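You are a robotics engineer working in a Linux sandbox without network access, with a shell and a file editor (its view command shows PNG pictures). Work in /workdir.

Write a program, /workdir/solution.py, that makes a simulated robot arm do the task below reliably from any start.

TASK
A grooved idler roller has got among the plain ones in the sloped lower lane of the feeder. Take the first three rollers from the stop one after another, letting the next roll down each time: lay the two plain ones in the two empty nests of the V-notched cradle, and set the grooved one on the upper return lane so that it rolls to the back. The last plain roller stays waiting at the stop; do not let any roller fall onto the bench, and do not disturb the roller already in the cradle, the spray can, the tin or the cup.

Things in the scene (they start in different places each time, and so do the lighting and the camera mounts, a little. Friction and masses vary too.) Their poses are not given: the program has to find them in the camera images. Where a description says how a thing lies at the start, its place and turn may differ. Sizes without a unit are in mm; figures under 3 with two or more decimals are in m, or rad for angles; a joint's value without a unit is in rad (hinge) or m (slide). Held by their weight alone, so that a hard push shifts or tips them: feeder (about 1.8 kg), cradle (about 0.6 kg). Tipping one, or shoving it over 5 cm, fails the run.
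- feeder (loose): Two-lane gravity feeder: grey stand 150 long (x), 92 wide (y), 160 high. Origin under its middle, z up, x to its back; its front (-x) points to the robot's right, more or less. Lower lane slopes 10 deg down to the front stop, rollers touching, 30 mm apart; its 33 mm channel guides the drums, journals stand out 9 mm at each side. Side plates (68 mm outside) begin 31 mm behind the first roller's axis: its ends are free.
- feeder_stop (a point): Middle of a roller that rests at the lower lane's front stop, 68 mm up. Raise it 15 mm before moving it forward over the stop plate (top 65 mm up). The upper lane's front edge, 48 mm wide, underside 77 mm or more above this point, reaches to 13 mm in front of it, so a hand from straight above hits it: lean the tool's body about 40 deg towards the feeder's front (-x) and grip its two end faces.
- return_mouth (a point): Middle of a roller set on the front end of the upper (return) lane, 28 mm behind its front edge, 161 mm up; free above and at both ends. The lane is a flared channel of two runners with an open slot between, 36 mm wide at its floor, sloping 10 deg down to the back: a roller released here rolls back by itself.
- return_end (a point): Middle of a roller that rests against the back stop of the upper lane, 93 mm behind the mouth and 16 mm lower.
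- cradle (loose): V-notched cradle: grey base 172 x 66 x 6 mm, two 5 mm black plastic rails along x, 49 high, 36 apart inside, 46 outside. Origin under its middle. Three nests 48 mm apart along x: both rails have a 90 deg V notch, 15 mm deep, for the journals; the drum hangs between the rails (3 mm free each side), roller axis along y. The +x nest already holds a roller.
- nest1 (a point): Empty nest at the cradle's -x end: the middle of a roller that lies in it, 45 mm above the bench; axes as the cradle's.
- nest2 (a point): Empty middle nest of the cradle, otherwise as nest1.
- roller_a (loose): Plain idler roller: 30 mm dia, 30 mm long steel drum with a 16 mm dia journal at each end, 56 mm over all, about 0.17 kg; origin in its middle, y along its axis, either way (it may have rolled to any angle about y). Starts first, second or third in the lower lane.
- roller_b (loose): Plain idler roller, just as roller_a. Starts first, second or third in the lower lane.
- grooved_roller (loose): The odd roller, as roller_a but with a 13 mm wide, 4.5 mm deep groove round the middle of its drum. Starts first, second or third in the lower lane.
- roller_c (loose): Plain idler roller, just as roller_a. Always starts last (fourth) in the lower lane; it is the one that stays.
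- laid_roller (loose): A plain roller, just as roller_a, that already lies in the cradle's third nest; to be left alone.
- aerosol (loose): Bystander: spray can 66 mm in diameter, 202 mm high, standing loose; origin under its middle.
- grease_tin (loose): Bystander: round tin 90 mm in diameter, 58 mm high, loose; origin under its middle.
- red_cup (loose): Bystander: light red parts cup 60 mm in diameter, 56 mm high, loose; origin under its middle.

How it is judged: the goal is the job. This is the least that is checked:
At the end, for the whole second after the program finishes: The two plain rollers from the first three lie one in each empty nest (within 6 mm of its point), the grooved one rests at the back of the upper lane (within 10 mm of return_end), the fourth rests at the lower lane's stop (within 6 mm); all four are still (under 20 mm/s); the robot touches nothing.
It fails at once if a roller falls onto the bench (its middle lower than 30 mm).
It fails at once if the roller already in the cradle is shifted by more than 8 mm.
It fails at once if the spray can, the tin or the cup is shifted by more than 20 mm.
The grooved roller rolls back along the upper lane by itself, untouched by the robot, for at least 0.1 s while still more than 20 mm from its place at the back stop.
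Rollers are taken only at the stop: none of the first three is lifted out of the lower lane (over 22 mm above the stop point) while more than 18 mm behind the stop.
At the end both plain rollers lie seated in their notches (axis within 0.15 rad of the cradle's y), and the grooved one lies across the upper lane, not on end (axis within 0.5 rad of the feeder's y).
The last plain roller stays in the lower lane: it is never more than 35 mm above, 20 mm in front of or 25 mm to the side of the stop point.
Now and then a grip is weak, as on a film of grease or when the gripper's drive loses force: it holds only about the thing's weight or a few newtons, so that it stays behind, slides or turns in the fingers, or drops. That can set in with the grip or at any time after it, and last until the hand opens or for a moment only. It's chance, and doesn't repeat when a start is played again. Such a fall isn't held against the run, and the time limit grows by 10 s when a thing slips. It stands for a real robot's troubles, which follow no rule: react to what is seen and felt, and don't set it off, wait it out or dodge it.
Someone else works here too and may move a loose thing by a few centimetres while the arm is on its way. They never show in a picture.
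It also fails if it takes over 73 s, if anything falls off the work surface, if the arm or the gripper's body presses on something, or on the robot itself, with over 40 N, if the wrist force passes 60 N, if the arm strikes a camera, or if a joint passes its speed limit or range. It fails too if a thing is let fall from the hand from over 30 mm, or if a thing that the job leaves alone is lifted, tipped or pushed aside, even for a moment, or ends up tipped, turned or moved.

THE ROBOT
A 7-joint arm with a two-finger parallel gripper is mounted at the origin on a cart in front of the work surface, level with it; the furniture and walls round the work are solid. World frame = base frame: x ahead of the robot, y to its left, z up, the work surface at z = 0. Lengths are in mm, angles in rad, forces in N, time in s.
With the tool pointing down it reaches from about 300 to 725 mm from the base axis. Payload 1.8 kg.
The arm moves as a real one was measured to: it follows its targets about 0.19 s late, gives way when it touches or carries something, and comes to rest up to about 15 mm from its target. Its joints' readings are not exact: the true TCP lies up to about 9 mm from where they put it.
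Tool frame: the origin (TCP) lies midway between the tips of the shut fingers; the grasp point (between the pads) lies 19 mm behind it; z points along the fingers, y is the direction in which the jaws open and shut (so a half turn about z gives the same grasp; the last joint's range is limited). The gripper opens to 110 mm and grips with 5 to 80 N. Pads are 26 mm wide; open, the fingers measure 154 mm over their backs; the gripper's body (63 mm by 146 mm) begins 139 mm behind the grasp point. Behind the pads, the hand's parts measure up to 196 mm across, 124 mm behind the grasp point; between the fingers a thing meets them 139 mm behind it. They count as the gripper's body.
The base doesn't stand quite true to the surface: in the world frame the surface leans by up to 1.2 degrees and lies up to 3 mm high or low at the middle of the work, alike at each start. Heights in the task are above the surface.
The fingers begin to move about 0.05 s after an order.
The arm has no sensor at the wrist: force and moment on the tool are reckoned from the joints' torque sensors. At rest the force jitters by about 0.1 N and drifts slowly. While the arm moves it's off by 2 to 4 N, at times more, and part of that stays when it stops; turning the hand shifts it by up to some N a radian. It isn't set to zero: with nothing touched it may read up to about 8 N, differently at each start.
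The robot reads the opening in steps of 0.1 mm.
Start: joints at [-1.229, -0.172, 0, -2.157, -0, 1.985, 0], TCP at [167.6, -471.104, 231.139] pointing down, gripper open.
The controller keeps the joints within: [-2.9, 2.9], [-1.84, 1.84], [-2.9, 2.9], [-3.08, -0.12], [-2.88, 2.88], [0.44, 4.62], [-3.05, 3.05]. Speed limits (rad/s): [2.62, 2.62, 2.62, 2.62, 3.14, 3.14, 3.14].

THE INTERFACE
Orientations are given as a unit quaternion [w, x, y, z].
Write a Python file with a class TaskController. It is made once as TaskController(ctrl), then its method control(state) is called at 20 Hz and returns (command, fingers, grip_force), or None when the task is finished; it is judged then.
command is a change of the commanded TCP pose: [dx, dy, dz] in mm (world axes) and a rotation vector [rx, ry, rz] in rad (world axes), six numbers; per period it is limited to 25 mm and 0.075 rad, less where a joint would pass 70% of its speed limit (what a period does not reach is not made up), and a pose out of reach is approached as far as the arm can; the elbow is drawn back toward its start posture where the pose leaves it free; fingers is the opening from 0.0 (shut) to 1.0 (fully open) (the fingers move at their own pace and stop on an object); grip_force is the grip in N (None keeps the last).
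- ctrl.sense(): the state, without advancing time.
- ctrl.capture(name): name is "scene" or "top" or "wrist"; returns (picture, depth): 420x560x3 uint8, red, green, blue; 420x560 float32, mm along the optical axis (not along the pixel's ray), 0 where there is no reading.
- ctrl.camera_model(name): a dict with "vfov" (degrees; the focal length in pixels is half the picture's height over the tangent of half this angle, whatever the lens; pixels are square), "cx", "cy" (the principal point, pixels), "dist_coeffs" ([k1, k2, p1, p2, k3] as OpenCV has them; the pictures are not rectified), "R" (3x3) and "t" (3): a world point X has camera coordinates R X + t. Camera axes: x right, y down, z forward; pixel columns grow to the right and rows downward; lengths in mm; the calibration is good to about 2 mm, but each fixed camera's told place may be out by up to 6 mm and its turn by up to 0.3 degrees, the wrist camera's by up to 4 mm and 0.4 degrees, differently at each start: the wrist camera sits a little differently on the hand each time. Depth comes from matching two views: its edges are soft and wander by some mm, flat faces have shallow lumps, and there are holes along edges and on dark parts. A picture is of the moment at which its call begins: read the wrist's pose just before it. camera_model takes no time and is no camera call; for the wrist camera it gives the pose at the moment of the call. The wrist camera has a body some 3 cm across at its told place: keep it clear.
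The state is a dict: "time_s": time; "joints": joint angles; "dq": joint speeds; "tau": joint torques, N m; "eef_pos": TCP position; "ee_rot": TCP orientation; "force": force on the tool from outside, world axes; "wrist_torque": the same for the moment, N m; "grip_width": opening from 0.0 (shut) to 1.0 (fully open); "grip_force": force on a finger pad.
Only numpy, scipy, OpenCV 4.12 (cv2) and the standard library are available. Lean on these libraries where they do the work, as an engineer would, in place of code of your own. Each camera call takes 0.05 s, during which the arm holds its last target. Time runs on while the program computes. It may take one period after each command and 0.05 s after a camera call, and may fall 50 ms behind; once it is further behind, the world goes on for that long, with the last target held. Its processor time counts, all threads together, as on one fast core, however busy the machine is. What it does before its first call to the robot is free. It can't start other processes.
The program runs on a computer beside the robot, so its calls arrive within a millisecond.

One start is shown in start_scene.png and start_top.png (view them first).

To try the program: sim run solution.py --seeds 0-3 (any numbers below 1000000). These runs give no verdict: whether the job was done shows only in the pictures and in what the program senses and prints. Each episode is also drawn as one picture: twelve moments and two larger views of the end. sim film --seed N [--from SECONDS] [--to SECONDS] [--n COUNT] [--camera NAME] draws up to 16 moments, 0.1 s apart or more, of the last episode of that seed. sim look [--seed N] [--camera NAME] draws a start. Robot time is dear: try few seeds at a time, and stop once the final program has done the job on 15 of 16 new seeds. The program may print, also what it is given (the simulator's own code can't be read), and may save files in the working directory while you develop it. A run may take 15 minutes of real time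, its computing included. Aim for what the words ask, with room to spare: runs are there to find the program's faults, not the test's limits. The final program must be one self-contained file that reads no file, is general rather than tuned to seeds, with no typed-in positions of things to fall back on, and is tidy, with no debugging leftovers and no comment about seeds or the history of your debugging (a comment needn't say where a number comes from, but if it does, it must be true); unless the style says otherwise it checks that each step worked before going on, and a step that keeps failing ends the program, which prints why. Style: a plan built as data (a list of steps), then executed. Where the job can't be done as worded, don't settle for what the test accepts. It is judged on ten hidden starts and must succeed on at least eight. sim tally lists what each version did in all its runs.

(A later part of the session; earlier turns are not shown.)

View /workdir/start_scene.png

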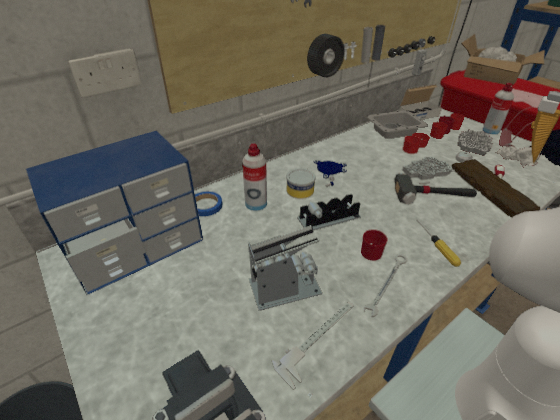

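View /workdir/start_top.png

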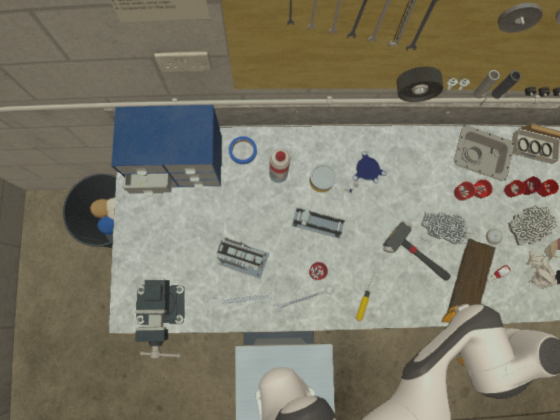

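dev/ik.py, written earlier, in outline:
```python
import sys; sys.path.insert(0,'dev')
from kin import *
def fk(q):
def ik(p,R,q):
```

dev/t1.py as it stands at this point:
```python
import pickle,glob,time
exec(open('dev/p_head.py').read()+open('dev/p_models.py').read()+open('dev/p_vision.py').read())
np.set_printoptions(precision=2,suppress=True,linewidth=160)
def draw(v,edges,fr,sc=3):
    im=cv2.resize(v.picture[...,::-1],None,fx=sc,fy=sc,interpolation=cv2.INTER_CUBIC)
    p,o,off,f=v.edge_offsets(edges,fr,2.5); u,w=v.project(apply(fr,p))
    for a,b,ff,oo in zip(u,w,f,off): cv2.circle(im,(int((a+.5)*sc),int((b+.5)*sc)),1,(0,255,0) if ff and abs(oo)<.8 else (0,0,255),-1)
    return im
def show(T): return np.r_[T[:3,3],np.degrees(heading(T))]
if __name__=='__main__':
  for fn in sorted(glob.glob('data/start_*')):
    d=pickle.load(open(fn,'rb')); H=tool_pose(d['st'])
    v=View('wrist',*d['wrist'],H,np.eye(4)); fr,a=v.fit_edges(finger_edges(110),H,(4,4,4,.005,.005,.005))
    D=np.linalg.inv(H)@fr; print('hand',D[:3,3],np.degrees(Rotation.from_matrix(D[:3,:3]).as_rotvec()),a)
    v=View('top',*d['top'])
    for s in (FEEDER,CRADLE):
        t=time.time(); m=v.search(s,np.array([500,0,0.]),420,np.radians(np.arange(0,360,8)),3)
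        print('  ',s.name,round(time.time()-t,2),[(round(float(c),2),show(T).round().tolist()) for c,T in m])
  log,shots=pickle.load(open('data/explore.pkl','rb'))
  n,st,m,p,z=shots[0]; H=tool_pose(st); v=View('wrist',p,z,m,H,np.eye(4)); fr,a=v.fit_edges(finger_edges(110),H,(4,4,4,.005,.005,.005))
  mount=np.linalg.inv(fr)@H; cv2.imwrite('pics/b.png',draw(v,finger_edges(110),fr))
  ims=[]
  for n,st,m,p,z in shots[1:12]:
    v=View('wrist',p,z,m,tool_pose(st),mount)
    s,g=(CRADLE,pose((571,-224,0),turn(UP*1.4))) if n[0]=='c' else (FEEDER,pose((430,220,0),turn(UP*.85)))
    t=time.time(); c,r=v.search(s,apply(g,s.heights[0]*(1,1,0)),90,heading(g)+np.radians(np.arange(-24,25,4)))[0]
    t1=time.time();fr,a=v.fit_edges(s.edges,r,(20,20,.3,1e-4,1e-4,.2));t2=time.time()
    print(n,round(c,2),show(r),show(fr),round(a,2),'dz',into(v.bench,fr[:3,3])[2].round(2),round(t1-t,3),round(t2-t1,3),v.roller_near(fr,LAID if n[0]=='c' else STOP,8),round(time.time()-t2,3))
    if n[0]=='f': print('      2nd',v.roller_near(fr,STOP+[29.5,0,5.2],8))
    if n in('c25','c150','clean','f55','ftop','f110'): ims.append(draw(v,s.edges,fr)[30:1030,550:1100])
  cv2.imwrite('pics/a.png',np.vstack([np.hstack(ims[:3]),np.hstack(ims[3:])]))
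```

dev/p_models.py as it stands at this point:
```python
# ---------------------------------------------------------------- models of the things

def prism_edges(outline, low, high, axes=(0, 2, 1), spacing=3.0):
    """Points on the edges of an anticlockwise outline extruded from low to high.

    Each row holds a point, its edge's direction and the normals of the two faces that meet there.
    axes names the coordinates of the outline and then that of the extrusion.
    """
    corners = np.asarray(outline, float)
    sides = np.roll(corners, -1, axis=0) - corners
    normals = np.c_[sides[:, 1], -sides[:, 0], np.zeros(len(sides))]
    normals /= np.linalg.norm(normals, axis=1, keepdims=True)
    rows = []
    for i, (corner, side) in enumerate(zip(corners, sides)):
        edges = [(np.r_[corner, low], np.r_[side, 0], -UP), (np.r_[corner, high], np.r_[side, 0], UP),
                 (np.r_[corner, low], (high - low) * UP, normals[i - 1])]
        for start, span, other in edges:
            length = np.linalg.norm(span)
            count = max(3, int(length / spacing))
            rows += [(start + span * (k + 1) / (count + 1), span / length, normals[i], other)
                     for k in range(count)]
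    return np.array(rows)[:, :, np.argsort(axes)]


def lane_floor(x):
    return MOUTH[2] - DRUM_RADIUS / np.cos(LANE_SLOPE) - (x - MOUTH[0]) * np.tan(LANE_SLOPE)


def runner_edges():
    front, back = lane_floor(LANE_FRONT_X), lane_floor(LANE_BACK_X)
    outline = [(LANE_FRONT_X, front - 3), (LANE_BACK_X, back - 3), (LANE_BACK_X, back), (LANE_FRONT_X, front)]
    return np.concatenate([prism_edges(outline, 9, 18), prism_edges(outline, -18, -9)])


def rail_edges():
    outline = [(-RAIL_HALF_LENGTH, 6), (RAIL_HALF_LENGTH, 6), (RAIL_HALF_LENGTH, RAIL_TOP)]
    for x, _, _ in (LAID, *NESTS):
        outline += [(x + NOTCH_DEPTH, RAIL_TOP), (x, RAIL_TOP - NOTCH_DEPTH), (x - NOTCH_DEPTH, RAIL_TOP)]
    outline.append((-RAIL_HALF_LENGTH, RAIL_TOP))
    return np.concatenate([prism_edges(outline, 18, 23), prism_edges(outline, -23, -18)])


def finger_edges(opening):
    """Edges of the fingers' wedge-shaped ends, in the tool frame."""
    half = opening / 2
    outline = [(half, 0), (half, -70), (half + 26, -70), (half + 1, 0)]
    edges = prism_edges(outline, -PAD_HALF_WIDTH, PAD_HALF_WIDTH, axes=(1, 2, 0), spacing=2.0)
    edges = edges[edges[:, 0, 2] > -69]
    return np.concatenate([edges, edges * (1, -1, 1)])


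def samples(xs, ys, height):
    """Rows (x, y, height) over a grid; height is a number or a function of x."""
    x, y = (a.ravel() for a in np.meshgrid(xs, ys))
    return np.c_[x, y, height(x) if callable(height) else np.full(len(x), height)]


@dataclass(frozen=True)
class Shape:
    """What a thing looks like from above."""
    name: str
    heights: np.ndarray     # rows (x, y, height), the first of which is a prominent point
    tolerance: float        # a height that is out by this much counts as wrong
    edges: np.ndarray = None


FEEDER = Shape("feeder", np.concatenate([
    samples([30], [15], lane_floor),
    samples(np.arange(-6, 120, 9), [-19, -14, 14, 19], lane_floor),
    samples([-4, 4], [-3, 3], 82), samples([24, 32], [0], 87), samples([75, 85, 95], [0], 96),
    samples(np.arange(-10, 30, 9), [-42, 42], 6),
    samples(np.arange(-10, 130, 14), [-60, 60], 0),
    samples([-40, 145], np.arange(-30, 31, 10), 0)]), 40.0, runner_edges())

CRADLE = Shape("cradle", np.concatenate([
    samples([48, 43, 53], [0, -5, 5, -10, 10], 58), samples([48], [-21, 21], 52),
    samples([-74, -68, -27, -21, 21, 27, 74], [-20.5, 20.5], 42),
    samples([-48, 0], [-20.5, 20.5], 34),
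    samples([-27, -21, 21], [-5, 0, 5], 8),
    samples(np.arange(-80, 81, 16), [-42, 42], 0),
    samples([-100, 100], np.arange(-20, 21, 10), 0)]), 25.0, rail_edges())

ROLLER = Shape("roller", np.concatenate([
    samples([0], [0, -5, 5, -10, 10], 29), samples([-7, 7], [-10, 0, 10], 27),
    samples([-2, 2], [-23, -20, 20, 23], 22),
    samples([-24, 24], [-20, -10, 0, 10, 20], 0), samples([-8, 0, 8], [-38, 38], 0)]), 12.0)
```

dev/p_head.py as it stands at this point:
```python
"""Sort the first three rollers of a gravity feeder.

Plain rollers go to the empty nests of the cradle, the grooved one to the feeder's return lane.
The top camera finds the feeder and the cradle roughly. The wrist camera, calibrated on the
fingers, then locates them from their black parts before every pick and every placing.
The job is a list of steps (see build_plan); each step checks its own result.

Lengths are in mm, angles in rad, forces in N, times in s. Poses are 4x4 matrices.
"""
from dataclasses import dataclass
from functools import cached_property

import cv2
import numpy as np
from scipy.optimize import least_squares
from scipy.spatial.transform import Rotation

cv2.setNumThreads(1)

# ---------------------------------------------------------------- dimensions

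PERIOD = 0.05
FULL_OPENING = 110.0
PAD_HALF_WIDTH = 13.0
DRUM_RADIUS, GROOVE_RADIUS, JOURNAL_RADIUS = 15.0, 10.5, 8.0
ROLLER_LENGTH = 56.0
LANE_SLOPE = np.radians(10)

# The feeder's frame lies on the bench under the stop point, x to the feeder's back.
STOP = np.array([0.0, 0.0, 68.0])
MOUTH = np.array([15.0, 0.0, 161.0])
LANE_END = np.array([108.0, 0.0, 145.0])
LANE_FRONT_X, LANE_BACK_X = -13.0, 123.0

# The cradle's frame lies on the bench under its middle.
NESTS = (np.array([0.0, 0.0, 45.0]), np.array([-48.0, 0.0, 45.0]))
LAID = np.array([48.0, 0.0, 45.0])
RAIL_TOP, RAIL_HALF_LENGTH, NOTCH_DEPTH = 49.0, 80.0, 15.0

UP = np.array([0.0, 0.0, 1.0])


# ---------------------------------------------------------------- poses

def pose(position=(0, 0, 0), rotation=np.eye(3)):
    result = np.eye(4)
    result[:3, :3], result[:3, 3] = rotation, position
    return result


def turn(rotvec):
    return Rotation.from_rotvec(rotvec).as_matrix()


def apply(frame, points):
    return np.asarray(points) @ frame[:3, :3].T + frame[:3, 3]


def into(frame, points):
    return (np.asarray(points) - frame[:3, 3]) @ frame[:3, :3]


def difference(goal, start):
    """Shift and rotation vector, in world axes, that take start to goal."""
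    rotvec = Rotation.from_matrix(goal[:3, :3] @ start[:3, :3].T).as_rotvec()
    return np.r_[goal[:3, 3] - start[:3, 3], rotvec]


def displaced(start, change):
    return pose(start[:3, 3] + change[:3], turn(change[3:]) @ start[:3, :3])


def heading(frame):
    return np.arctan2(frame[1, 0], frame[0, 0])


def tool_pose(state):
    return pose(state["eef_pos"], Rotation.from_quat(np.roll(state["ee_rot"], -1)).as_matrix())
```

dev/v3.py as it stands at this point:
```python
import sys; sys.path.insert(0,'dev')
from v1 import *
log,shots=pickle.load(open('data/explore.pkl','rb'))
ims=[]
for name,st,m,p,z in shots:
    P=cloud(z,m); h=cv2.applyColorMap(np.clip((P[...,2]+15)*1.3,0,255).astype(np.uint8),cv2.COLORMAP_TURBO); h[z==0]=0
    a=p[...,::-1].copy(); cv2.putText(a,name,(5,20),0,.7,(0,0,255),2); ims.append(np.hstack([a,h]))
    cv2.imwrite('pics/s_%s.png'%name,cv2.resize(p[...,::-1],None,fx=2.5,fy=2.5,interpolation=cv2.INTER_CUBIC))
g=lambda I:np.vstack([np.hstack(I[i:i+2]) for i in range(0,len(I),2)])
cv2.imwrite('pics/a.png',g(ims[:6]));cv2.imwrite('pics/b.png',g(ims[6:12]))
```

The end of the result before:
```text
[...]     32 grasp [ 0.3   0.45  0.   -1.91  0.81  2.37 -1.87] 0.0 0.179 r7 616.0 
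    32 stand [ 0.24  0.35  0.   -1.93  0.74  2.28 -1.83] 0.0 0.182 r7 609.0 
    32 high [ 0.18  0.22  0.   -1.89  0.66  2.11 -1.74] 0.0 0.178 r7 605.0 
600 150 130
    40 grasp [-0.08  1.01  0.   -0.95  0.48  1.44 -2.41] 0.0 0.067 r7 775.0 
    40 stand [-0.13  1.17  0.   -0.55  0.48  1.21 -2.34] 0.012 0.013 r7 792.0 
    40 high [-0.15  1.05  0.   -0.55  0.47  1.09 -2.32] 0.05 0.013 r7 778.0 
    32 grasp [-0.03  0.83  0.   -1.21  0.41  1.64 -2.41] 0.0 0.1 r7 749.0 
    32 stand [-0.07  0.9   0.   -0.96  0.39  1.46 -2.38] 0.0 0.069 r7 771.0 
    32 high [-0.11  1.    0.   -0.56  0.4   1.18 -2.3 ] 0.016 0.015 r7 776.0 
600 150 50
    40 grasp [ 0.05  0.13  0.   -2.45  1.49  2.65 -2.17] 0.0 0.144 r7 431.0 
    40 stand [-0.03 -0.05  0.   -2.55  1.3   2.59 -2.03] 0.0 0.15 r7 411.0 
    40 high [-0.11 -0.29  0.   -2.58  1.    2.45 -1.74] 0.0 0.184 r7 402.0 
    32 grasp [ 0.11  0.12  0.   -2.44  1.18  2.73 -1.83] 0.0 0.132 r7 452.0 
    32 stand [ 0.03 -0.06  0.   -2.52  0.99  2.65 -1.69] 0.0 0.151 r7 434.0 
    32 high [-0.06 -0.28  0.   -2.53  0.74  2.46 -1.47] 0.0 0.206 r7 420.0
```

```bash
cd /workdir; sed -i 's/(half + 26, -70), (half + 1, 0)/(half + 30, -70), (half + 0.3, 0)/; s/front - 3), (LANE_BACK_X, back - 3)/front - 2), (LANE_BACK_X, back - 2)/' dev/p_models.py; sed -i 's/= 49.0, 80.0, 15.0/= 49.0, 82.0, 15.0/' dev/p_head.py
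cat dev/p_head.py > dev/gain.py; cat >> dev/gain.py <<'E'
import pickle
def tool(yaw,lean):
    c,s=np.cos(lean),np.sin(lean)
    return turn(yaw*UP)@np.array([[c,0,s],[0,-1,0],[s,0,-c]]).T
class TaskController:
    def __init__(s,c): s.c=c; s.g=s.run(); s.log=[]; s.hist=None; s.trim=np.zeros(6); s.k=(0,0,0,0); s.tag=None
    def control(s,st):
        s.st=st; y=tool_pose(st)
        if s.hist is None: s.ref=y; s.cmd=y; s.hist=[y]*8
        try: next(s.g)
        except StopIteration:
            pickle.dump(s.log,open('/workdir/data/gain.pkl','wb')); return None
        s.hist.append(s.ref)
        e=np.mean([difference(s.hist[-1-k],y) for k in (3,4,5,6)],axis=0)
        kp,ki,kr,boost=s.k
        s.trim[:3]+=PERIOD*(ki*e[:3]+boost*np.clip(e[:3],-1,1)); s.trim[3:]+=PERIOD*kr*e[3:]
        new=displaced(s.ref,s.trim+kp*e); d=difference(new,s.cmd); s.cmd=new
        s.log.append((s.tag,st,s.ref,e,s.trim.copy(),new)); return d,1.,30
    def move(s,T,t,w):
        a=s.ref; d=difference(T,a); n=int(t*20)
        for i in range(1,n+1):
            u=i/n; s.ref=displaced(a,d*u*u*(3-2*u)); yield
        for i in range(int(w*20)): yield
    def run(s):
        s.k=(0,1.5,1.5,0)
        yield from s.move(pose((450,-300,260),tool(.5,0)),1.8,0)
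        for ci,(p,R) in enumerate([((520,-150,180),tool(1.0,0)),((420,130,200),tool(1.1,.65))]):
            s.k=(0,1.5,1.5,0); s.tag=None; A=pose(p,R)
            yield from s.move(A,2.2,.5)
            for k in [(0,2.5,2.5,0),(.7,3.5,3.5,0),(.7,3,3,4),(1.3,5,5,0)]:
                s.k=k
                s.tag=(ci,k,'in'); yield from s.move(A@pose((0,0,50)),1,1)
                s.tag=(ci,k,'side'); yield from s.move(A@pose((0,3,50)),.2,1.3)
                s.tag=(ci,k,'out'); yield from s.move(A,.7,1)
E
sim run dev/gain.py --seeds 0; cat > dev/v5.py <<'E'
exec(open('dev/p_head.py').read())
import pickle,itertools
np.set_printoptions(precision=1,suppress=True,linewidth=220)
log=pickle.load(open('data/gain.pkl','rb'))
for tag,g in itertools.groupby(log,key=lambda r:r[0]):
    g=list(g)
    if not tag: continue
    E=np.array([np.r_[r[2][:3,:3].T@r[3][:3],np.degrees(r[3][3:])] for r in g])
    print(tag,'rot end',E[-1,3:],'max',abs(E).max(0))
    for a in range(3): print('    ','xyz'[a],E[::2,a])
E
python3 dev/v5.py
```

```text
seed 0: ran (50.1 s)
  peaks (forces smoothed over 0.04 s; joint_speed as a share of its limit): {'wrist_N': 2.32, 'joint_speed': 0.3}
seed 0 drawn, picture: /workdir/pics/film_8_0.png
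1 run
(0, (0, 2.5, 2.5, 0), 'in') rot end [-0.  -0.1 -0.1] max [0.6 1.1 2.9 0.2 0.2 0.5]
     x [ 0.3  0.6  0.6  0.3 -0.  -0.2 -0.1  0.   0.2  0.3  0.4  0.4  0.3  0.1  0.  -0.  -0.1 -0.1 -0.2 -0.2]
     y [ 0.5  0.3  0.1 -0.4 -0.9 -1.1 -1.  -0.7 -0.3  0.   0.3  0.5  0.5  0.2 -0.1 -0.3 -0.4 -0.5 -0.5 -0.5]
     z [-0.6 -0.5 -0.1  1.2  2.4  2.8  2.1  0.8 -0.6 -1.8 -2.6 -2.9 -2.8 -2.6 -2.5 -2.5 -2.5 -2.5 -2.5 -2.5]
(0, (0, 2.5, 2.5, 0), 'side') rot end [0.2 0.3 0.1] max [0.7 1.6 2.4 0.2 0.3 0.1]
     x [-0.2 -0.2 -0.1  0.2  0.5  0.7  0.6  0.5  0.3  0.2  0.1  0.1  0.1  0.2  0.2]
     y [-0.5 -0.6 -0.4  0.8  1.6  1.5  1.1  0.7  0.2 -0.1 -0.3 -0.5 -0.5 -0.5 -0.5]
     z [-2.4 -2.  -1.5 -1.2 -1.  -0.8 -0.5 -0.   0.3  0.7  0.9  1.   1.   1.   1. ]
(0, (0, 2.5, 2.5, 0), 'out') rot end [ 0.2 -0.4  0.1] max [2.2 6.2 7.1 0.5 0.6 0.1]
     x [ 0.2  0.2  0.2 -0.5 -1.2 -1.3 -1.1 -0.6 -0.2  0.3  0.7  1.   1.2  1.4  1.7  2.   2.1]
     y [-0.5 -0.5 -0.9 -3.  -5.4 -6.2 -6.1 -5.6 -4.7 -3.6 -2.5 -1.8 -1.3 -0.8  0.1  1.1  1.9]
     z [ 1.   1.   0.4 -1.8 -5.2 -7.1 -6.2 -3.   1.2  4.8  6.3  6.1  5.9  5.3  4.4  3.3  2.2]
(0, (0.7, 3.5, 3.5, 0), 'in') rot end [-0. -0.  0.] max [2.2 3.5 2.5 0.2 0.8 0.2]
     x [ 2.2  2.2  2.2  1.9  1.5  0.7  0.2  0.2  0.5  0.6  0.4  0.1  0.  -0.  -0.1 -0.   0.1  0.1  0.  -0. ]
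     y [ 2.3  2.5  2.8  3.4  3.1  1.4  0.2  0.6  1.6  1.7  0.9  0.2  0.  -0.  -0.   0.   0.1  0.  -0.1 -0.1]
     z [ 1.3  0.6  0.1  0.6  1.9  2.5  1.6 -0.5 -2.2 -2.4 -1.5 -0.2  0.4  0.4  0.2 -0.  -0.2 -0.2 -0.2 -0.1]
(0, (0.7, 3.5, 3.5, 0), 'side') rot end [ 0.   0.1 -0. ] max [0.9 2.1 0.8 0.1 0.2 0. ]
     x [-0.1 -0.1  0.   0.3  0.6  0.8  0.8  0.6  0.4  0.3  0.1  0.  -0.  -0.1 -0.2]
     y [-0.1 -0.1  0.3  1.3  2.1  2.1  2.1  2.1  2.   1.5  0.6 -0.2 -0.6 -0.6 -0.5]
     z [-0.1 -0.2 -0.1 -0.1 -0.  -0.  -0.2 -0.5 -0.8 -0.7 -0.4 -0.1 -0.  -0.2 -0.5]
(0, (0.7, 3.5, 3.5, 0), 'out') rot end [-0.1 -0.4 -0. ] max [1.7 6.5 8.6 0.2 0.7 0.1]
     x [-0.3 -0.3 -0.4 -0.9 -1.7 -1.6 -1.1 -0.9 -0.9 -0.8 -0.5  0.3  0.9  1.1  0.9  0.7  0.4]
     y [-0.4 -0.5 -1.2 -3.6 -6.3 -6.1 -4.6 -3.8 -3.2 -2.4 -1.2  1.   2.5  3.   2.9  2.6  1.9]
     z [-0.5 -0.4 -0.8 -2.8 -6.3 -8.  -5.6  0.1  5.8  8.6  7.   2.7 -1.3 -2.9 -2.8 -2.4 -1.8]
(0, (0.7, 3, 3, 4), 'in') rot end [-0.1 -0.  -0. ] max [0.6 1.8 7.9 0.2 0.4 0.1]
     x [ 0.3  0.3  0.4  0.4  0.2 -0.3 -0.6 -0.3  0.3  0.5  0.3 -0.2 -0.5 -0.6 -0.5 -0.2  0.   0.1  0.1  0.1]
     y [ 1.3  0.9  0.8  0.8  0.5 -0.6 -1.  -0.   1.5  1.8  0.7 -0.7 -1.4 -1.2 -0.6  0.1  0.6  0.5  0.3  0.3]
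     z [-1.1 -0.7 -0.2  1.9  5.7  7.9  6.3  1.5 -3.2 -4.8 -2.9  0.3  1.6  1.5  0.6 -0.6 -1.4 -1.5 -1.4 -1.4]
(0, (0.7, 3, 3, 4), 'side') rot end [-0.   0.1  0.1] max [0.4 1.3 2.1 0.1 0.4 0.1]
     x [-0.  -0.1 -0.1  0.   0.1 -0.  -0.2 -0.2 -0.3 -0.4 -0.4 -0.3 -0.2 -0.2 -0.2]
     y [ 0.3  0.3  0.7  1.3  1.  -0.2 -0.9 -0.9 -0.8 -0.7 -0.4 -0.1  0.2  0.2  0.2]
     z [-1.5 -1.4 -1.3 -0.7  0.4  1.5  2.1  2.1  2.1  1.8  1.1  0.2 -0.5 -0.7 -0.7]
(0, (0.7, 3, 3, 4), 'out') rot end [-0.1 -0.1  0. ] max [1.3 4.5 8.2 0.2 0.6 0.1]
     x [-0.2 -0.1 -0.1 -0.7 -1.2 -1.1 -0.9 -0.9 -0.9 -0.8 -0.4  0.3  0.9  1.2  1.2  1.   0.7]
     y [ 0.2  0.2 -0.1 -2.3 -4.4 -4.1 -2.9 -2.2 -1.4 -0.6  0.5  2.1  3.   3.3  3.1  2.2  1.1]
     z [-0.7 -0.7 -1.4 -3.5 -6.2 -6.5 -3.1  2.4  6.9  8.2  6.1  2.2 -1.1 -2.5 -2.3 -1.5 -0.3]
(0, (1.3, 5, 5, 0), 'in') rot end [-0.  0. -0.] max [2.2 6.3 6.8 0.3 0.9 0. ]
     x [ 0.4  0.3  0.3  0.3  0.4  0.1 -0.3 -0.1  0.6  0.5 -0.6 -1.1  0.   1.1  0.8 -0.6 -1.8 -2.2 -1.8 -0.6]
     y [ 0.2 -0.1 -0.1  0.1  0.8  0.3 -1.  -0.1  2.4  1.9 -1.7 -3.2  0.5  4.6  3.5 -0.8 -4.9 -6.3 -5.  -1.1]
     z [ 0.7  0.9  1.3  2.9  4.6  4.   0.6 -3.6 -4.6 -0.9  4.3  5.6  1.  -5.  -6.8 -4.   0.4  2.8  2.  -0.8]
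(0, (1.3, 5, 5, 0), 'side') rot end [-0.1 -0.   0.1] max [0.9 1.9 2.7 0.1 0.4 0.1]
     x [ 0.1  0.1 -0.2 -0.7 -0.9 -0.3  0.5  0.6  0.5  0.2 -0.2 -0.3 -0.3 -0.3 -0.3]
     y [ 1.3  1.2  0.7  0.1 -0.4  0.3  1.6  1.9  1.6  0.7 -0.1 -0.3 -0.2 -0.   0.1]
     z [-2.7 -2.6 -1.7  0.1  1.5  1.5  1.   0.4  0.1  0.2  0.6  0.7  0.4  0.1 -0.2]
(0, (1.3, 5, 5, 0), 'out') rot end [-0.  -0.1 -0. ] max [1.7 5.5 9.1 0.3 1.1 0.1]
     x [-0.3 -0.3 -0.3 -0.5 -0.7 -0.8 -1.  -0.8 -0.1  0.3  1.   1.5  1.6  0.4 -1.  -1.3 -0.5]
     y [ 0.1  0.1 -0.2 -0.9 -1.6 -2.1 -2.7 -2.5 -0.6  0.9  3.2  5.   5.3  1.4 -3.2 -4.2 -1.6]
     z [-0.2 -0.2 -0.9 -3.2 -6.  -5.5 -0.6  5.8  9.1  7.   0.6 -6.1 -7.7 -2.9  4.2  7.5  4.8]
(1, (0, 2.5, 2.5, 0), 'in') rot end [-0.1 -0.1 -0.1] max [4.8 4.2 6.  0.3 0.9 0.2]
     x [ 0.  -0.2 -0.7 -1.5 -2.8 -3.7 -3.8 -2.7 -0.6  2.   4.   4.8  4.5  3.1  1.5  0.4 -0.  -0.2 -0.3 -0.5]
     y [ 3.7  3.5  3.3  2.8  2.1  1.6  1.5  1.9  2.7  3.7  4.2  3.9  2.5  0.6 -1.2 -2.3 -2.8 -2.8 -2.7 -2.7]
     z [ 1.5  1.6  2.   3.5  5.2  6.   5.5  3.8  1.6 -0.8 -2.6 -3.8 -4.4 -4.  -2.9 -2.2 -2.  -2.  -2.1 -2.2]
(1, (0, 2.5, 2.5, 0), 'side') rot end [-0.   0.2 -0.3] max [2.7 2.6 2.2 0.4 0.3 0.3]
     x [-0.6 -0.8 -1.1 -1.2 -1.2 -1.5 -1.9 -2.3 -2.6 -2.7 -2.6 -2.3 -1.9 -1.5 -1. ]
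     y [-2.6 -2.6 -2.3 -1.4 -1.  -1.2 -1.3 -1.3 -1.2 -1.2 -1.1 -1.2 -1.2 -1.2 -1.1]
     z [-2.2 -2.2 -1.9 -1.4 -0.9 -0.5 -0.2  0.   0.1  0.1  0.1  0.2  0.2  0.3  0.2]
(1, (0, 2.5, 2.5, 0), 'out') rot end [-0.1  0.1  0.2] max [3.6 5.8 6.7 1.  0.9 0.4]
     x [-0.6 -0.1  0.6  1.3  1.3  0.5 -0.8 -2.1 -3.2 -3.6 -3.1 -1.4  0.4  1.3  1.5  1.8  2.4]
     y [-0.9 -0.6 -0.6 -1.6 -4.3 -5.7 -5.8 -5.4 -4.8 -3.4 -1.1  1.   2.5  3.3  3.4  3.5  3.8]
     z [ 0.1 -0.  -0.6 -2.5 -5.2 -6.7 -5.8 -2.6  1.7  5.3  6.5  5.6  4.4  3.8  3.7  3.4  2.8]
(1, (0.7, 3.5, 3.5, 0), 'in') rot end [ 0. -0. -0.] max [3.6 5.2 3.5 0.3 0.7 0.6]
     x [ 3.1  3.6  2.6  0.9  0.6  0.9 -0.9 -2.8 -2.6 -0.4  1.8  2.9  2.5  2.   1.8  1.8  1.8  1.6  1.1  0.3]
     y [ 4.4  5.2  4.9  4.1  3.5  1.6 -0.5 -0.8  0.4  1.3  1.   0.4  0.1 -0.1 -0.2 -0.2 -0.3 -0.5 -0.7 -0.9]
     z [ 1.7  0.5 -0.2  0.4  2.   3.3  3.4  2.  -0.  -1.7 -2.4 -2.3 -1.9 -1.9 -2.  -2.  -1.9 -1.7 -1.3 -0.7]
(1, (0.7, 3.5, 3.5, 0), 'side') rot end [-0.2  0.2  0.1] max [1.1 1.2 0.9 0.2 0.2 0.1]
     x [-0.4 -0.8 -0.7 -0.5 -0.2 -0.1 -0.1 -0.3 -0.4 -0.4 -0.4 -0.4 -0.6 -0.8 -1.1]
     y [-1.  -1.2 -0.8  0.2  0.9  0.8  0.8  1.   1.2  1.2  1.1  1.   0.7  0.6  0.6]
     z [-0.2  0.   0.1  0.3  0.6  0.7  0.7  0.6  0.5  0.5  0.5  0.6  0.7  0.8  0.9]
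(1, (0.7, 3.5, 3.5, 0), 'out') rot end [-0.2  0.1 -0.1] max [ 7.9  6.6 10.   0.8  1.2  0.4]
     x [-1.1 -0.9 -1.  -0.8  1.1  2.4  1.4 -1.7 -6.  -7.9 -4.8  0.8  4.   4.8  2.9  0.1 -1.6]
     y [ 0.6  0.5  0.3 -1.2 -4.9 -6.3 -5.6 -5.4 -6.3 -5.4 -0.7  4.4  6.4  6.3  4.5  2.2  1.1]
     z [  0.8   0.7  -0.1  -3.3  -7.8 -10.   -7.6  -1.2   6.2   9.9   7.5   2.8  -0.3  -1.1   0.    1.8   2.6]
(1, (0.7, 3, 3, 4), 'in') rot end [ 0.1  0.  -0.1] max [5.2 2.2 3.3 0.7 0.6 0.2]
     x [-1.3 -0.2  0.9  1.8  2.3  1.4 -1.4 -3.5 -2.9  0.3  3.6  5.2  4.2  2.   0.2 -0.4 -0.4 -0.4 -0.6 -1.1]
     y [ 1.4  2.   2.   0.7 -0.7 -1.1 -0.7  0.1  0.8  1.   0.5  0.2  0.1 -0.2 -0.6 -1.  -1.  -1.  -1.1 -1.3]
     z [ 1.9  0.6 -0.2  0.3  1.9  3.1  3.   1.3 -0.9 -2.5 -2.9 -2.6 -2.1 -2.  -1.7 -1.5 -1.5 -1.5 -1.3 -0.9]
(1, (0.7, 3, 3, 4), 'side') rot end [-0. -0.  0.] max [2.3 2.  0.8 0.1 0.2 0.3]
     x [-1.8 -2.3 -2.  -1.1 -0.3  0.1  0.1  0.1  0.2  0.1  0.2  0.2  0.3  0.6  1.1]
     y [-1.6 -2.  -1.7 -0.4  0.6  0.8  0.7  0.6  0.6  0.6  0.6  0.6  0.7  0.8  0.9]
     z [-0.2  0.4  0.7  0.7  0.7  0.7  0.8  0.8  0.8  0.8  0.8  0.8  0.7  0.4  0. ]
(1, (0.7, 3, 3, 4), 'out') rot end [-0.2  0.1 -0. ] max [ 8.1  8.6 10.3  0.7  1.3  0.4]
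     x [ 1.5  1.4  0.4 -1.3 -0.9  0.9  1.2 -1.3 -5.7 -8.1 -5.6 -0.5  2.7  3.3  1.3 -1.4 -2.7]
     y [ 1.1  0.8 -0.3 -2.3 -5.7 -6.2 -5.3 -5.5 -6.6 -5.2  0.8  6.7  8.5  8.1  5.7  2.8  1. ]
     z [-0.3 -0.3 -0.6 -3.5 -7.8 -9.6 -6.7  0.1  7.4 10.3  6.8  1.5 -1.3 -2.  -0.6  1.4  2.4]
(1, (1.3, 5, 5, 0), 'in') rot end [-0.1  0.2 -0.1] max [9.6 2.3 4.4 0.6 0.7 0.4]
     x [-1.7  0.   2.   3.4  3.1 -0.2 -4.6 -3.9  2.5  8.8  8.2  0.5 -6.3 -6.5 -3.2  0.8  2.   1.8  0.9 -0.6]
     y [ 0.8  0.9 -0.2 -1.8 -2.3 -1.5 -0.2  1.2  1.8  0.9 -0.2 -0.5  0.4  0.8 -0.4 -1.6 -1.7 -1.7 -1.6 -1.5]
     z [ 1.9  0.7 -0.2  0.8  3.   4.4  3.2 -0.2 -3.  -3.3 -1.6  0.4  0.9  0.4 -0.7 -1.8 -2.2 -2.1 -1.8 -1.1]
(1, (1.3, 5, 5, 0), 'side') rot end [ 0.1  0.  -0. ] max [2.1 1.8 0.7 0.1 0.3 0.1]
     x [-1.8 -2.1 -1.5 -0.5  0.2  0.6  0.6  0.6  0.6  0.6  0.3 -0.1 -0.1  0.4  0.7]
     y [-1.7 -1.8 -1.   0.3  0.8  0.5  0.5  0.5  0.5  0.4  0.1 -0.3 -0.7 -0.6 -0.1]
     z [-0.3 -0.1 -0.3 -0.2  0.1  0.3  0.3  0.3  0.3  0.4  0.6  0.7  0.6  0.1 -0.4]
(1, (1.3, 5, 5, 0), 'out') rot end [ 0.2 -1.1 -0.3] max [ 8.6 10.6  9.9  0.7  1.3  0.3]
     x [ 0.6  0.1  0.   1.6  3.4  3.1 -0.7 -6.3 -8.6 -4.8  3.1  8.   5.4 -2.3 -6.3 -3.1  4.1]
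     y [ 0.2 -0.2 -0.7 -1.  -1.6 -2.9 -4.1 -4.6 -3.2  2.3  9.3 10.5  5.1 -3.2 -7.1 -4.   3.2]
     z [-0.6 -0.3 -0.7 -3.  -6.  -6.1 -1.6  5.6  9.9  6.7 -0.5 -4.9 -3.6  2.1  5.2  2.7 -2.7]
```

```bash
cd /workdir; cat > dev/ident.py <<'E'
exec(open('dev/p_head.py').read())
import pickle,sys; sys.path.insert(0,'dev')
from ik import fk
np.set_printoptions(precision=3,suppress=True,linewidth=220)
log=pickle.load(open('data/gain.pkl','rb'))
l2,_=pickle.load(open('data/explore.pkl','rb'))
runs=[[(r[1],r[5]) for r in log],[(st,pose(p,Rotation.from_quat(q).as_matrix())) for st,p,q in l2[:540]]]
rows=[]
for run in runs:
  for k in range(4,len(run)-1):
    st=run[k][0]; T,J,F=fk(st['joints']); y=tool_pose(st)
    es=np.array([difference(run[k-d][1],y)*[.001,.001,.001,1,1,1] for d in (1,2,3)])
    acc=(run[k+1][0]['dq']-run[k-1][0]['dq'])/(run[k+1][0]['time_s']-run[k-1][0]['time_s'])
    rows.append((J,es,st['dq'],acc,st['joints']))
J,E,V,A,Q=[np.array(a) for a in zip(*rows)]
pickle.dump((J,E,V,A,Q),open('data/id.pkl','wb'))
mv=(abs(V)>.012).sum(1)>=5; print(mv.sum(),len(mv))
W=np.array([1000,1000,1000,300,300,300])
def pred(x,hy,J,V,A):
    s=np.tanh(V/.008); inner=x[:7]*s+x[7:14]*V+x[14:21]*A+x[21:28]
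    if hy==0: return np.einsum('nij,nj->ni',J,inner/40)
    Kx=np.repeat(np.exp(x[28:30]),3); Dx=np.repeat(x[30:32],3)
    K=np.einsum('nki,k,nkj->nij',J,Kx,J)+np.diag([40,30,50,25,35,25,10])
    inner=inner+np.einsum('nki,k,nkj,nj->ni',J,Dx,J,V)+x[32]*np.einsum('nki,nkj,nj->ni',J[:,:3],J[:,:3],A)
    return np.einsum('nij,nj->ni',J,np.linalg.solve(K,inner[...,None])[...,0])
for hy in (0,1):
  for d in (0,1,2):
    x0=np.r_[np.full(7,.5),np.full(7,4),np.full(7,.2),np.zeros(7),np.log([400,15]),37,2,2]
    r=least_squares(lambda x:np.r_[((pred(x,hy,J[mv],V[mv],A[mv])-E[mv,d])*W).ravel(),.01*(x-x0)],x0,loss='soft_l1')
    x=r.x; print(hy,d,'rms',np.sqrt(np.mean(r.fun**2)),'med',np.median(abs(r.fun)),'\n f',x[:7],'\n d',x[7:14],'\n m',x[14:21],'\n b',x[21:28],np.exp(x[28:30]),x[30:])
E
python3 dev/ident.py
```

```text
530 1506
0 0 rms 4.150555578773361 med 1.6993353743415107 
 f [ 0.201  0.149 -0.011  0.066  0.63   0.639  0.605] 
 d [7.37  8.508 7.293 8.716 7.182 7.257 7.606] 
 m [0.547 0.776 0.42  0.654 0.271 0.361 0.377] 
 b [ 0.013 -0.368 -0.302 -0.317 -0.036 -0.011 -0.108] [400.  15.] [37.  2.  2.]
0 1 rms 3.674585098060348 med 1.5281540088302978 
 f [ 0.163  0.138 -0.008  0.078  0.662  0.649  0.614] 
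 d [5.747 6.879 5.314 6.955 5.204 5.326 5.686] 
 m [0.329 0.519 0.255 0.422 0.084 0.187 0.127] 
 b [ 0.006 -0.352 -0.282 -0.285 -0.046 -0.034 -0.087] [400.  15.] [37.  2.  2.]
0 2 rms 3.4229054965180907 med 1.4425143451417326 
 f [ 0.143  0.122 -0.011  0.087  0.683  0.653  0.644] 
 d [3.948 5.263 3.375 5.192 3.24  3.423 3.693] 
 m [ 0.137  0.291  0.126  0.221 -0.054  0.043 -0.062] 
 b [-0.002 -0.348 -0.269 -0.265 -0.045 -0.05  -0.071] [400.  15.] [37.  2.  2.]
1 0 rms 3.0488887037994803 med 1.434614375655441 
 f [0.247 0.308 0.141 0.18  0.828 0.613 0.24 ] 
 d [9.356 7.604 9.372 6.802 6.163 4.598 1.933] 
 m [0.803 1.017 0.956 0.7   0.294 0.274 0.13 ] 
 b [-0.072 -0.404 -0.175 -0.315  0.15  -0.016 -0.042] [32.004  4.466] [-0.238  0.843 -0.097]
1 1 rms 2.599366272827495 med 1.1149722184999453 
 f [0.24  0.332 0.145 0.227 0.889 0.712 0.257] 
 d [7.376 6.401 6.827 5.64  4.364 3.023 1.447] 
 m [0.484 0.727 0.569 0.464 0.064 0.117 0.041] 
 b [-0.089 -0.374 -0.19  -0.282  0.147 -0.047 -0.039] [52.694  6.275] [1.193 0.895 0.199]
1 2 rms 2.3875450397552256 med 0.9531800024545605 
 f [0.193 0.364 0.142 0.248 0.918 0.761 0.266] 
 d [5.49  5.119 4.132 4.477 2.677 1.615 0.976] 
 m [ 0.183  0.404  0.229  0.242 -0.145 -0.004 -0.038] 
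 b [-0.11  -0.362 -0.204 -0.253  0.125 -0.075 -0.039] [69.136  7.101] [0.645 0.654 0.259]
```

```bash
cd /workdir; cat > dev/ident2.py <<'E'
exec(open('dev/p_head.py').read())
import pickle,sys; sys.path.insert(0,'dev')
from ik import fk
np.set_printoptions(precision=3,suppress=True,linewidth=220)
log=pickle.load(open('data/gain.pkl','rb'))
run=[(r[1],r[5]) for r in log]
Q=np.array([r[0]['joints'] for r in run]);V=np.array([r[0]['dq'] for r in run])
Q0=np.array([-1.229, -0.172, 0, -2.157, -0, 1.985, 0])
def emul(g):
    q=Q[0].copy();out=[]
    for st,T in run:
        for it in range(3):
            X,J,_=fk(q); Jp=np.linalg.pinv(J); q=q+Jp@(difference(T,X)*[.001,.001,.001,1,1,1])
            if it==0: z=np.zeros(7); z[2]=-g*q[2]; q=q+(np.eye(7)-Jp@J)@z
        out.append(q)
    return np.array(out)
for g in (0,.02,.05,.1,.2):
    C=emul(g); print(g,(C[:-5]-Q[5:]).std(0),(C[:-5]-Q[5:]).mean(0))
C=emul(float(sys.argv[1]))
im=np.full((7*260,2000,3),255,np.uint8)
for j in range(7):
    o=j*260+130
    for gl in (-.02,-.01,0,.01,.02): cv2.line(im,(0,int(o-gl*4000)),(2000,int(o-gl*4000)),(200,200,200) if gl else (0,0,0))
    for y,c in (((C[:-4,j]-Q[4:,j])*4000,(0,0,255)),(np.clip(V[4:,j]*600,-125,125),(255,0,0))):
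        cv2.polylines(im,[np.int32(np.c_[np.arange(len(y))*2,o-np.clip(y,-128,128)])],False,c)
cv2.imwrite('pics/a.png',im)
E
python3 dev/ident2.py 0.05
```

View /workdir/pics/a.png

```text
0 [0.134 0.019 0.128 0.021 0.132 0.1   0.087] [-0.409 -0.012  0.396  0.007  0.116 -0.086 -0.083]
0.02 [0.091 0.018 0.09  0.016 0.056 0.039 0.037] [-0.096 -0.004  0.092 -0.003  0.05  -0.025 -0.04 ]
0.05 [0.112 0.018 0.111 0.016 0.057 0.04  0.038] [-0.075 -0.004  0.071 -0.003  0.051 -0.027 -0.041]
0.1 [0.122 0.018 0.12  0.016 0.058 0.04  0.038] [-0.068 -0.004  0.064 -0.003  0.052 -0.027 -0.042]
0.2 [0.128 0.018 0.126 0.016 0.058 0.04  0.038] [-0.065 -0.003  0.06  -0.003  0.052 -0.027 -0.042]
```

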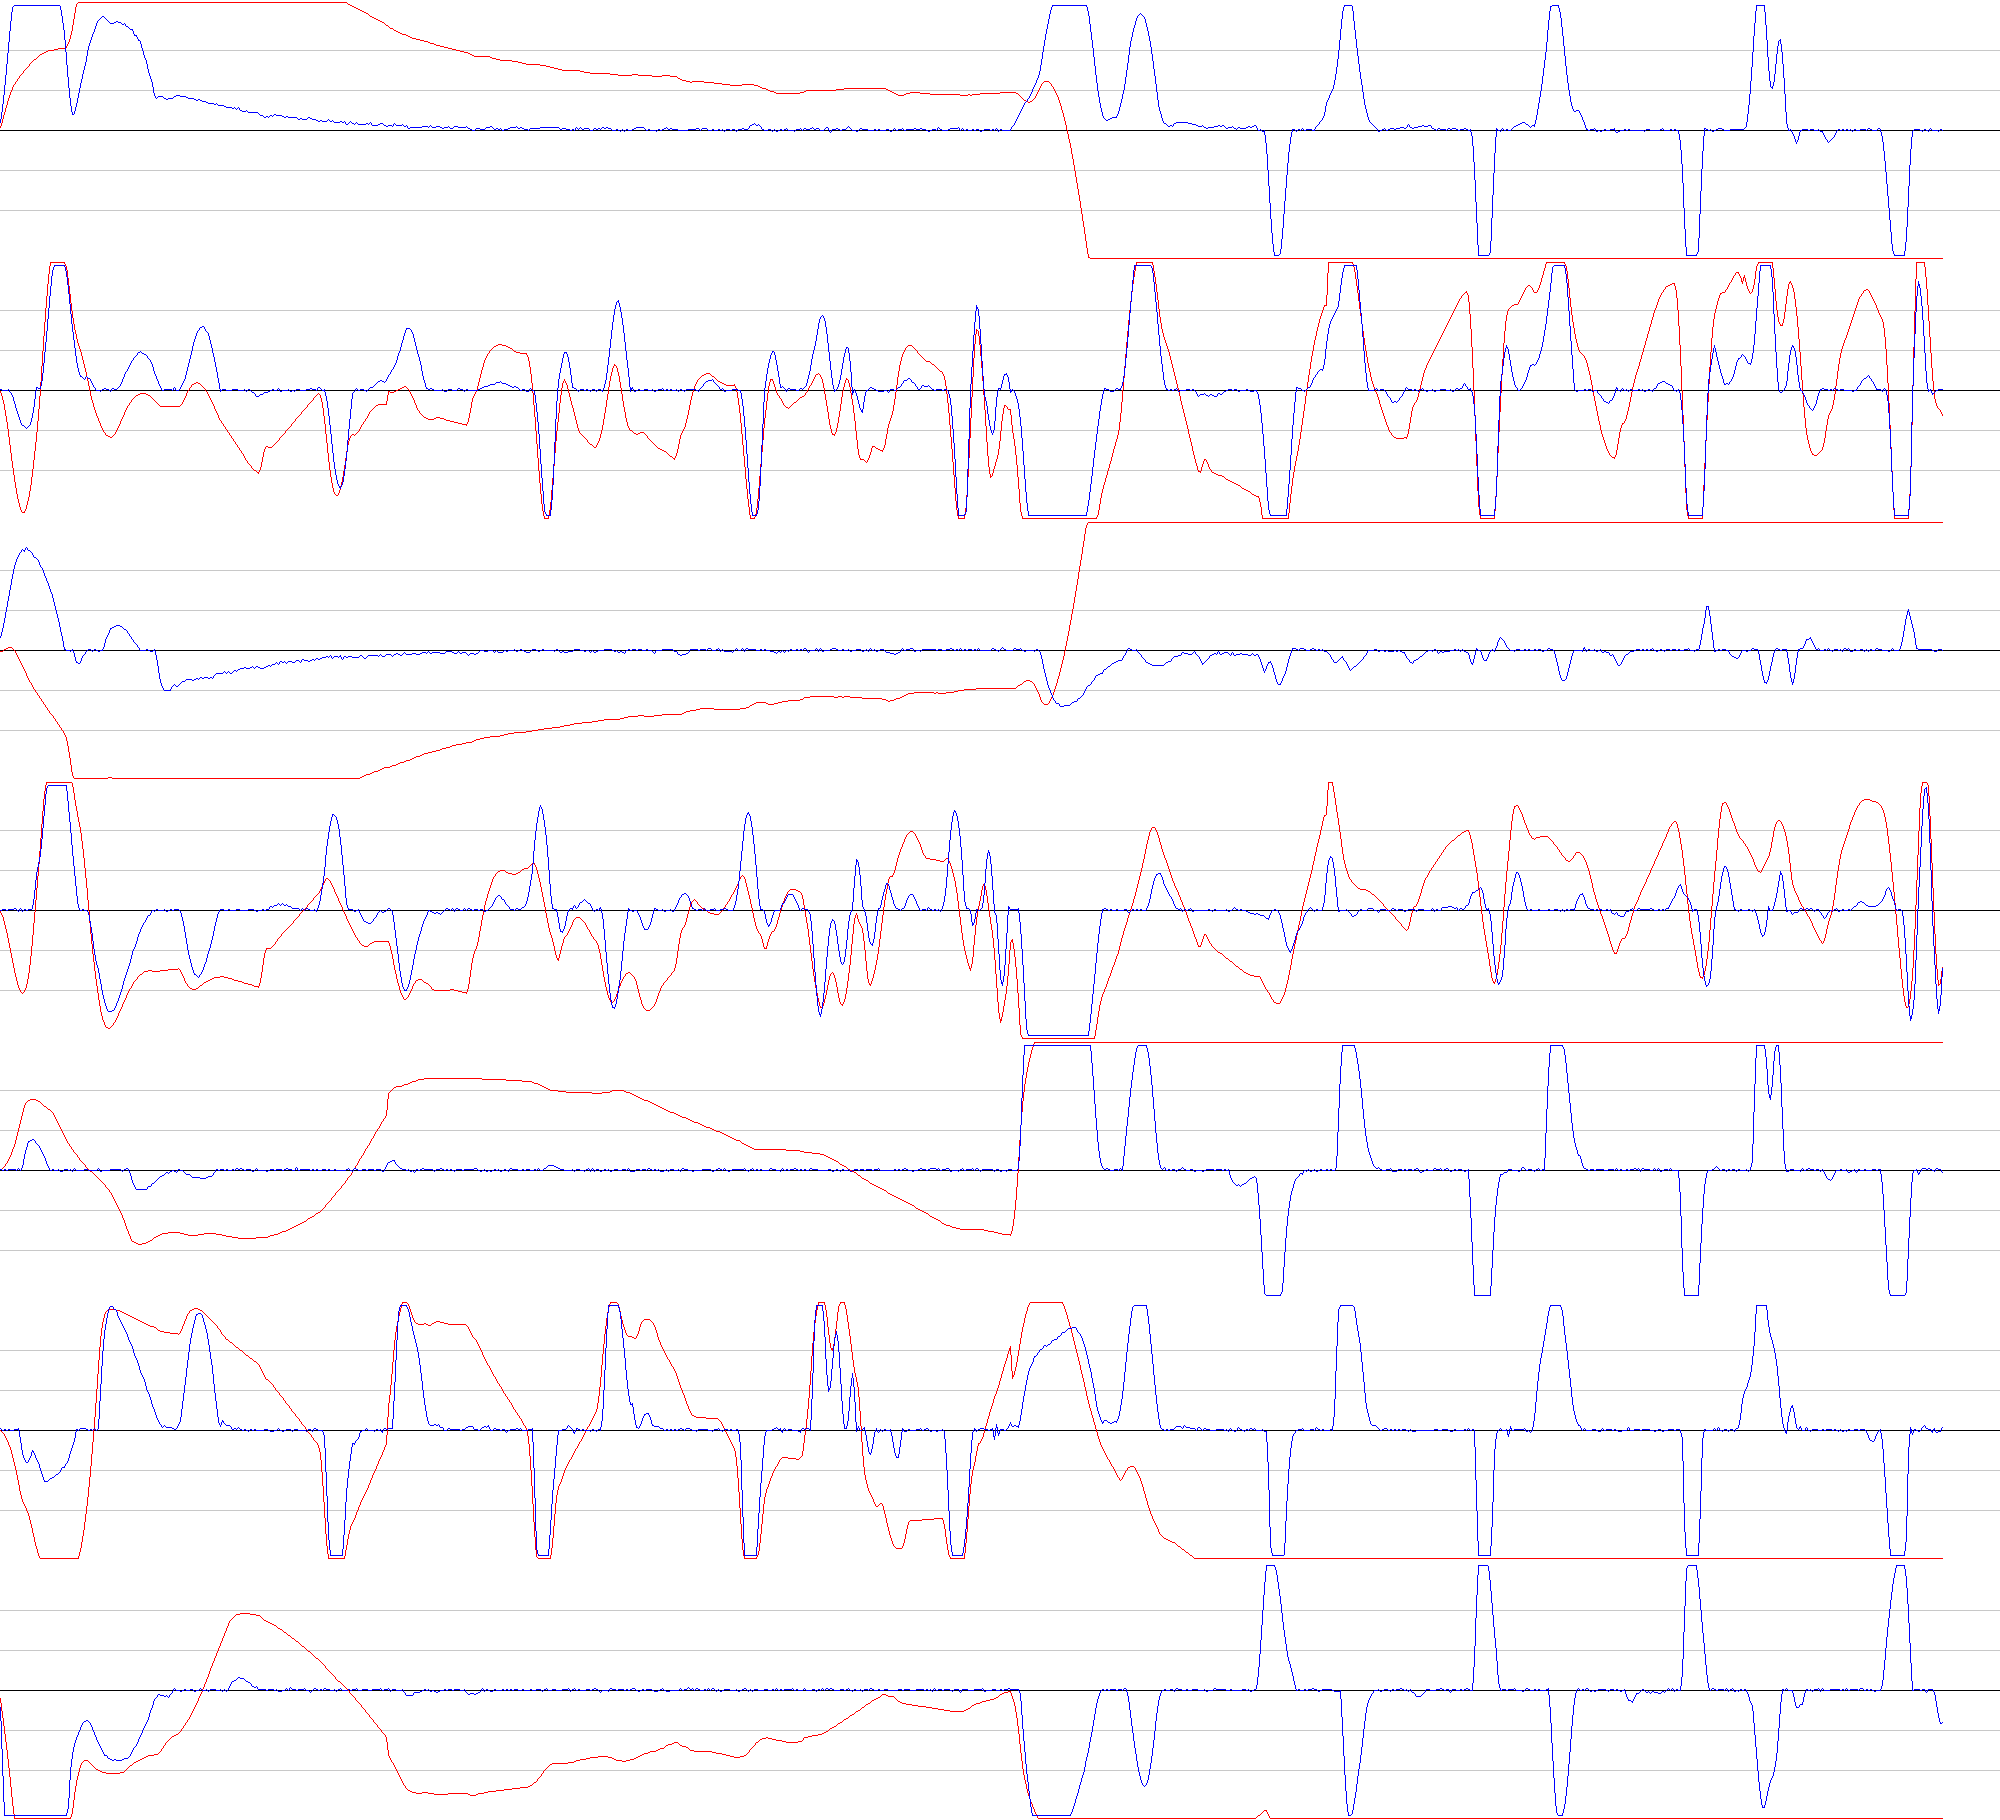

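```bash
cd /workdir; cat > dev/ident3.py <<'E'
import numpy as np,pickle
from scipy.optimize import minimize
np.set_printoptions(precision=3,suppress=True,linewidth=220)
J,E,V,A,Q=pickle.load(open('data/id.pkl','rb'))
mv=(abs(V)>.012).sum(1)>=2; J,E,V,A=J[mv][::2],E[mv][::2],V[mv][::2],A[mv][::2]
W=np.array([1000,1000,1000,300,300,300.])
stuck=abs(V)<.01; s=np.sign(V)*~stuck
def nll(x,full=False):
    Kx=np.repeat(np.exp(x[28:30]),3); Dx=np.repeat(x[30:32]*[10,1],3)
    K=np.einsum('nki,k,nkj->nij',J,Kx,J)+np.diag([40,30,50,25,35,25,10])
    G=W[:,None]*(J@np.linalg.inv(K))
    inner=x[:7]*s+x[7:14]*V+x[14:21]*A+x[21:28]+np.einsum('nki,nk->ni',J,Dx*np.einsum('nkj,nj->nk',J,V))+x[32]*np.einsum('nki,nk->ni',J[:,:3],np.einsum('nkj,nj->nk',J[:,:3],A))
    e=(E[:,1]*(1-x[33])+E[:,2]*x[33])*W
    r=np.einsum('nij,nj->ni',G,inner)-e
    var=stuck*x[:7]**2*.5+np.exp(2*x[34])+(x[36]*V)**2
    C=(G*var[:,None,:])@G.transpose(0,2,1)+np.eye(6)*np.exp(2*x[35])
    m=np.einsum('ni,ni->n',r,np.linalg.solve(C,r[...,None])[...,0])
    return np.mean(5*np.log1p(m/4)+.5*np.linalg.slogdet(C)[1])
x0=np.r_[np.full(7,.5),[4,6,5,5,3,2,1],np.full(7,.2),np.zeros(7),np.log([400,15]),3.7,2,2,.5,-2,-1,.3]
r=minimize(nll,x0,method='BFGS',options=dict(maxiter=150));x=r.x
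print(r.fun,'\n f',x[:7],'\n d',x[7:14],'\n m',x[14:21],'\n b',x[21:28],np.exp(x[28:30]),x[30:34],np.exp(x[34:36]),x[36])
E
time OMP_NUM_THREADS=1 python3 dev/ident3.py
```

```text
8.503526667555656 
 f [0.138 0.339 0.228 0.3   0.838 0.718 0.224] 
 d [6.117 5.364 4.829 4.737 3.015 2.012 1.098] 
 m [ 0.265  0.444  0.132  0.267 -0.123  0.041 -0.037] 
 b [-0.214 -0.331 -0.007 -0.199  0.094 -0.095 -0.043] [68.665  5.891] [0.036 0.555 0.398 0.884] [0.    1.216] 4.524616906846485e-08

real	0m23.301s
user	0m21.423s
sys	0m0.395s
```

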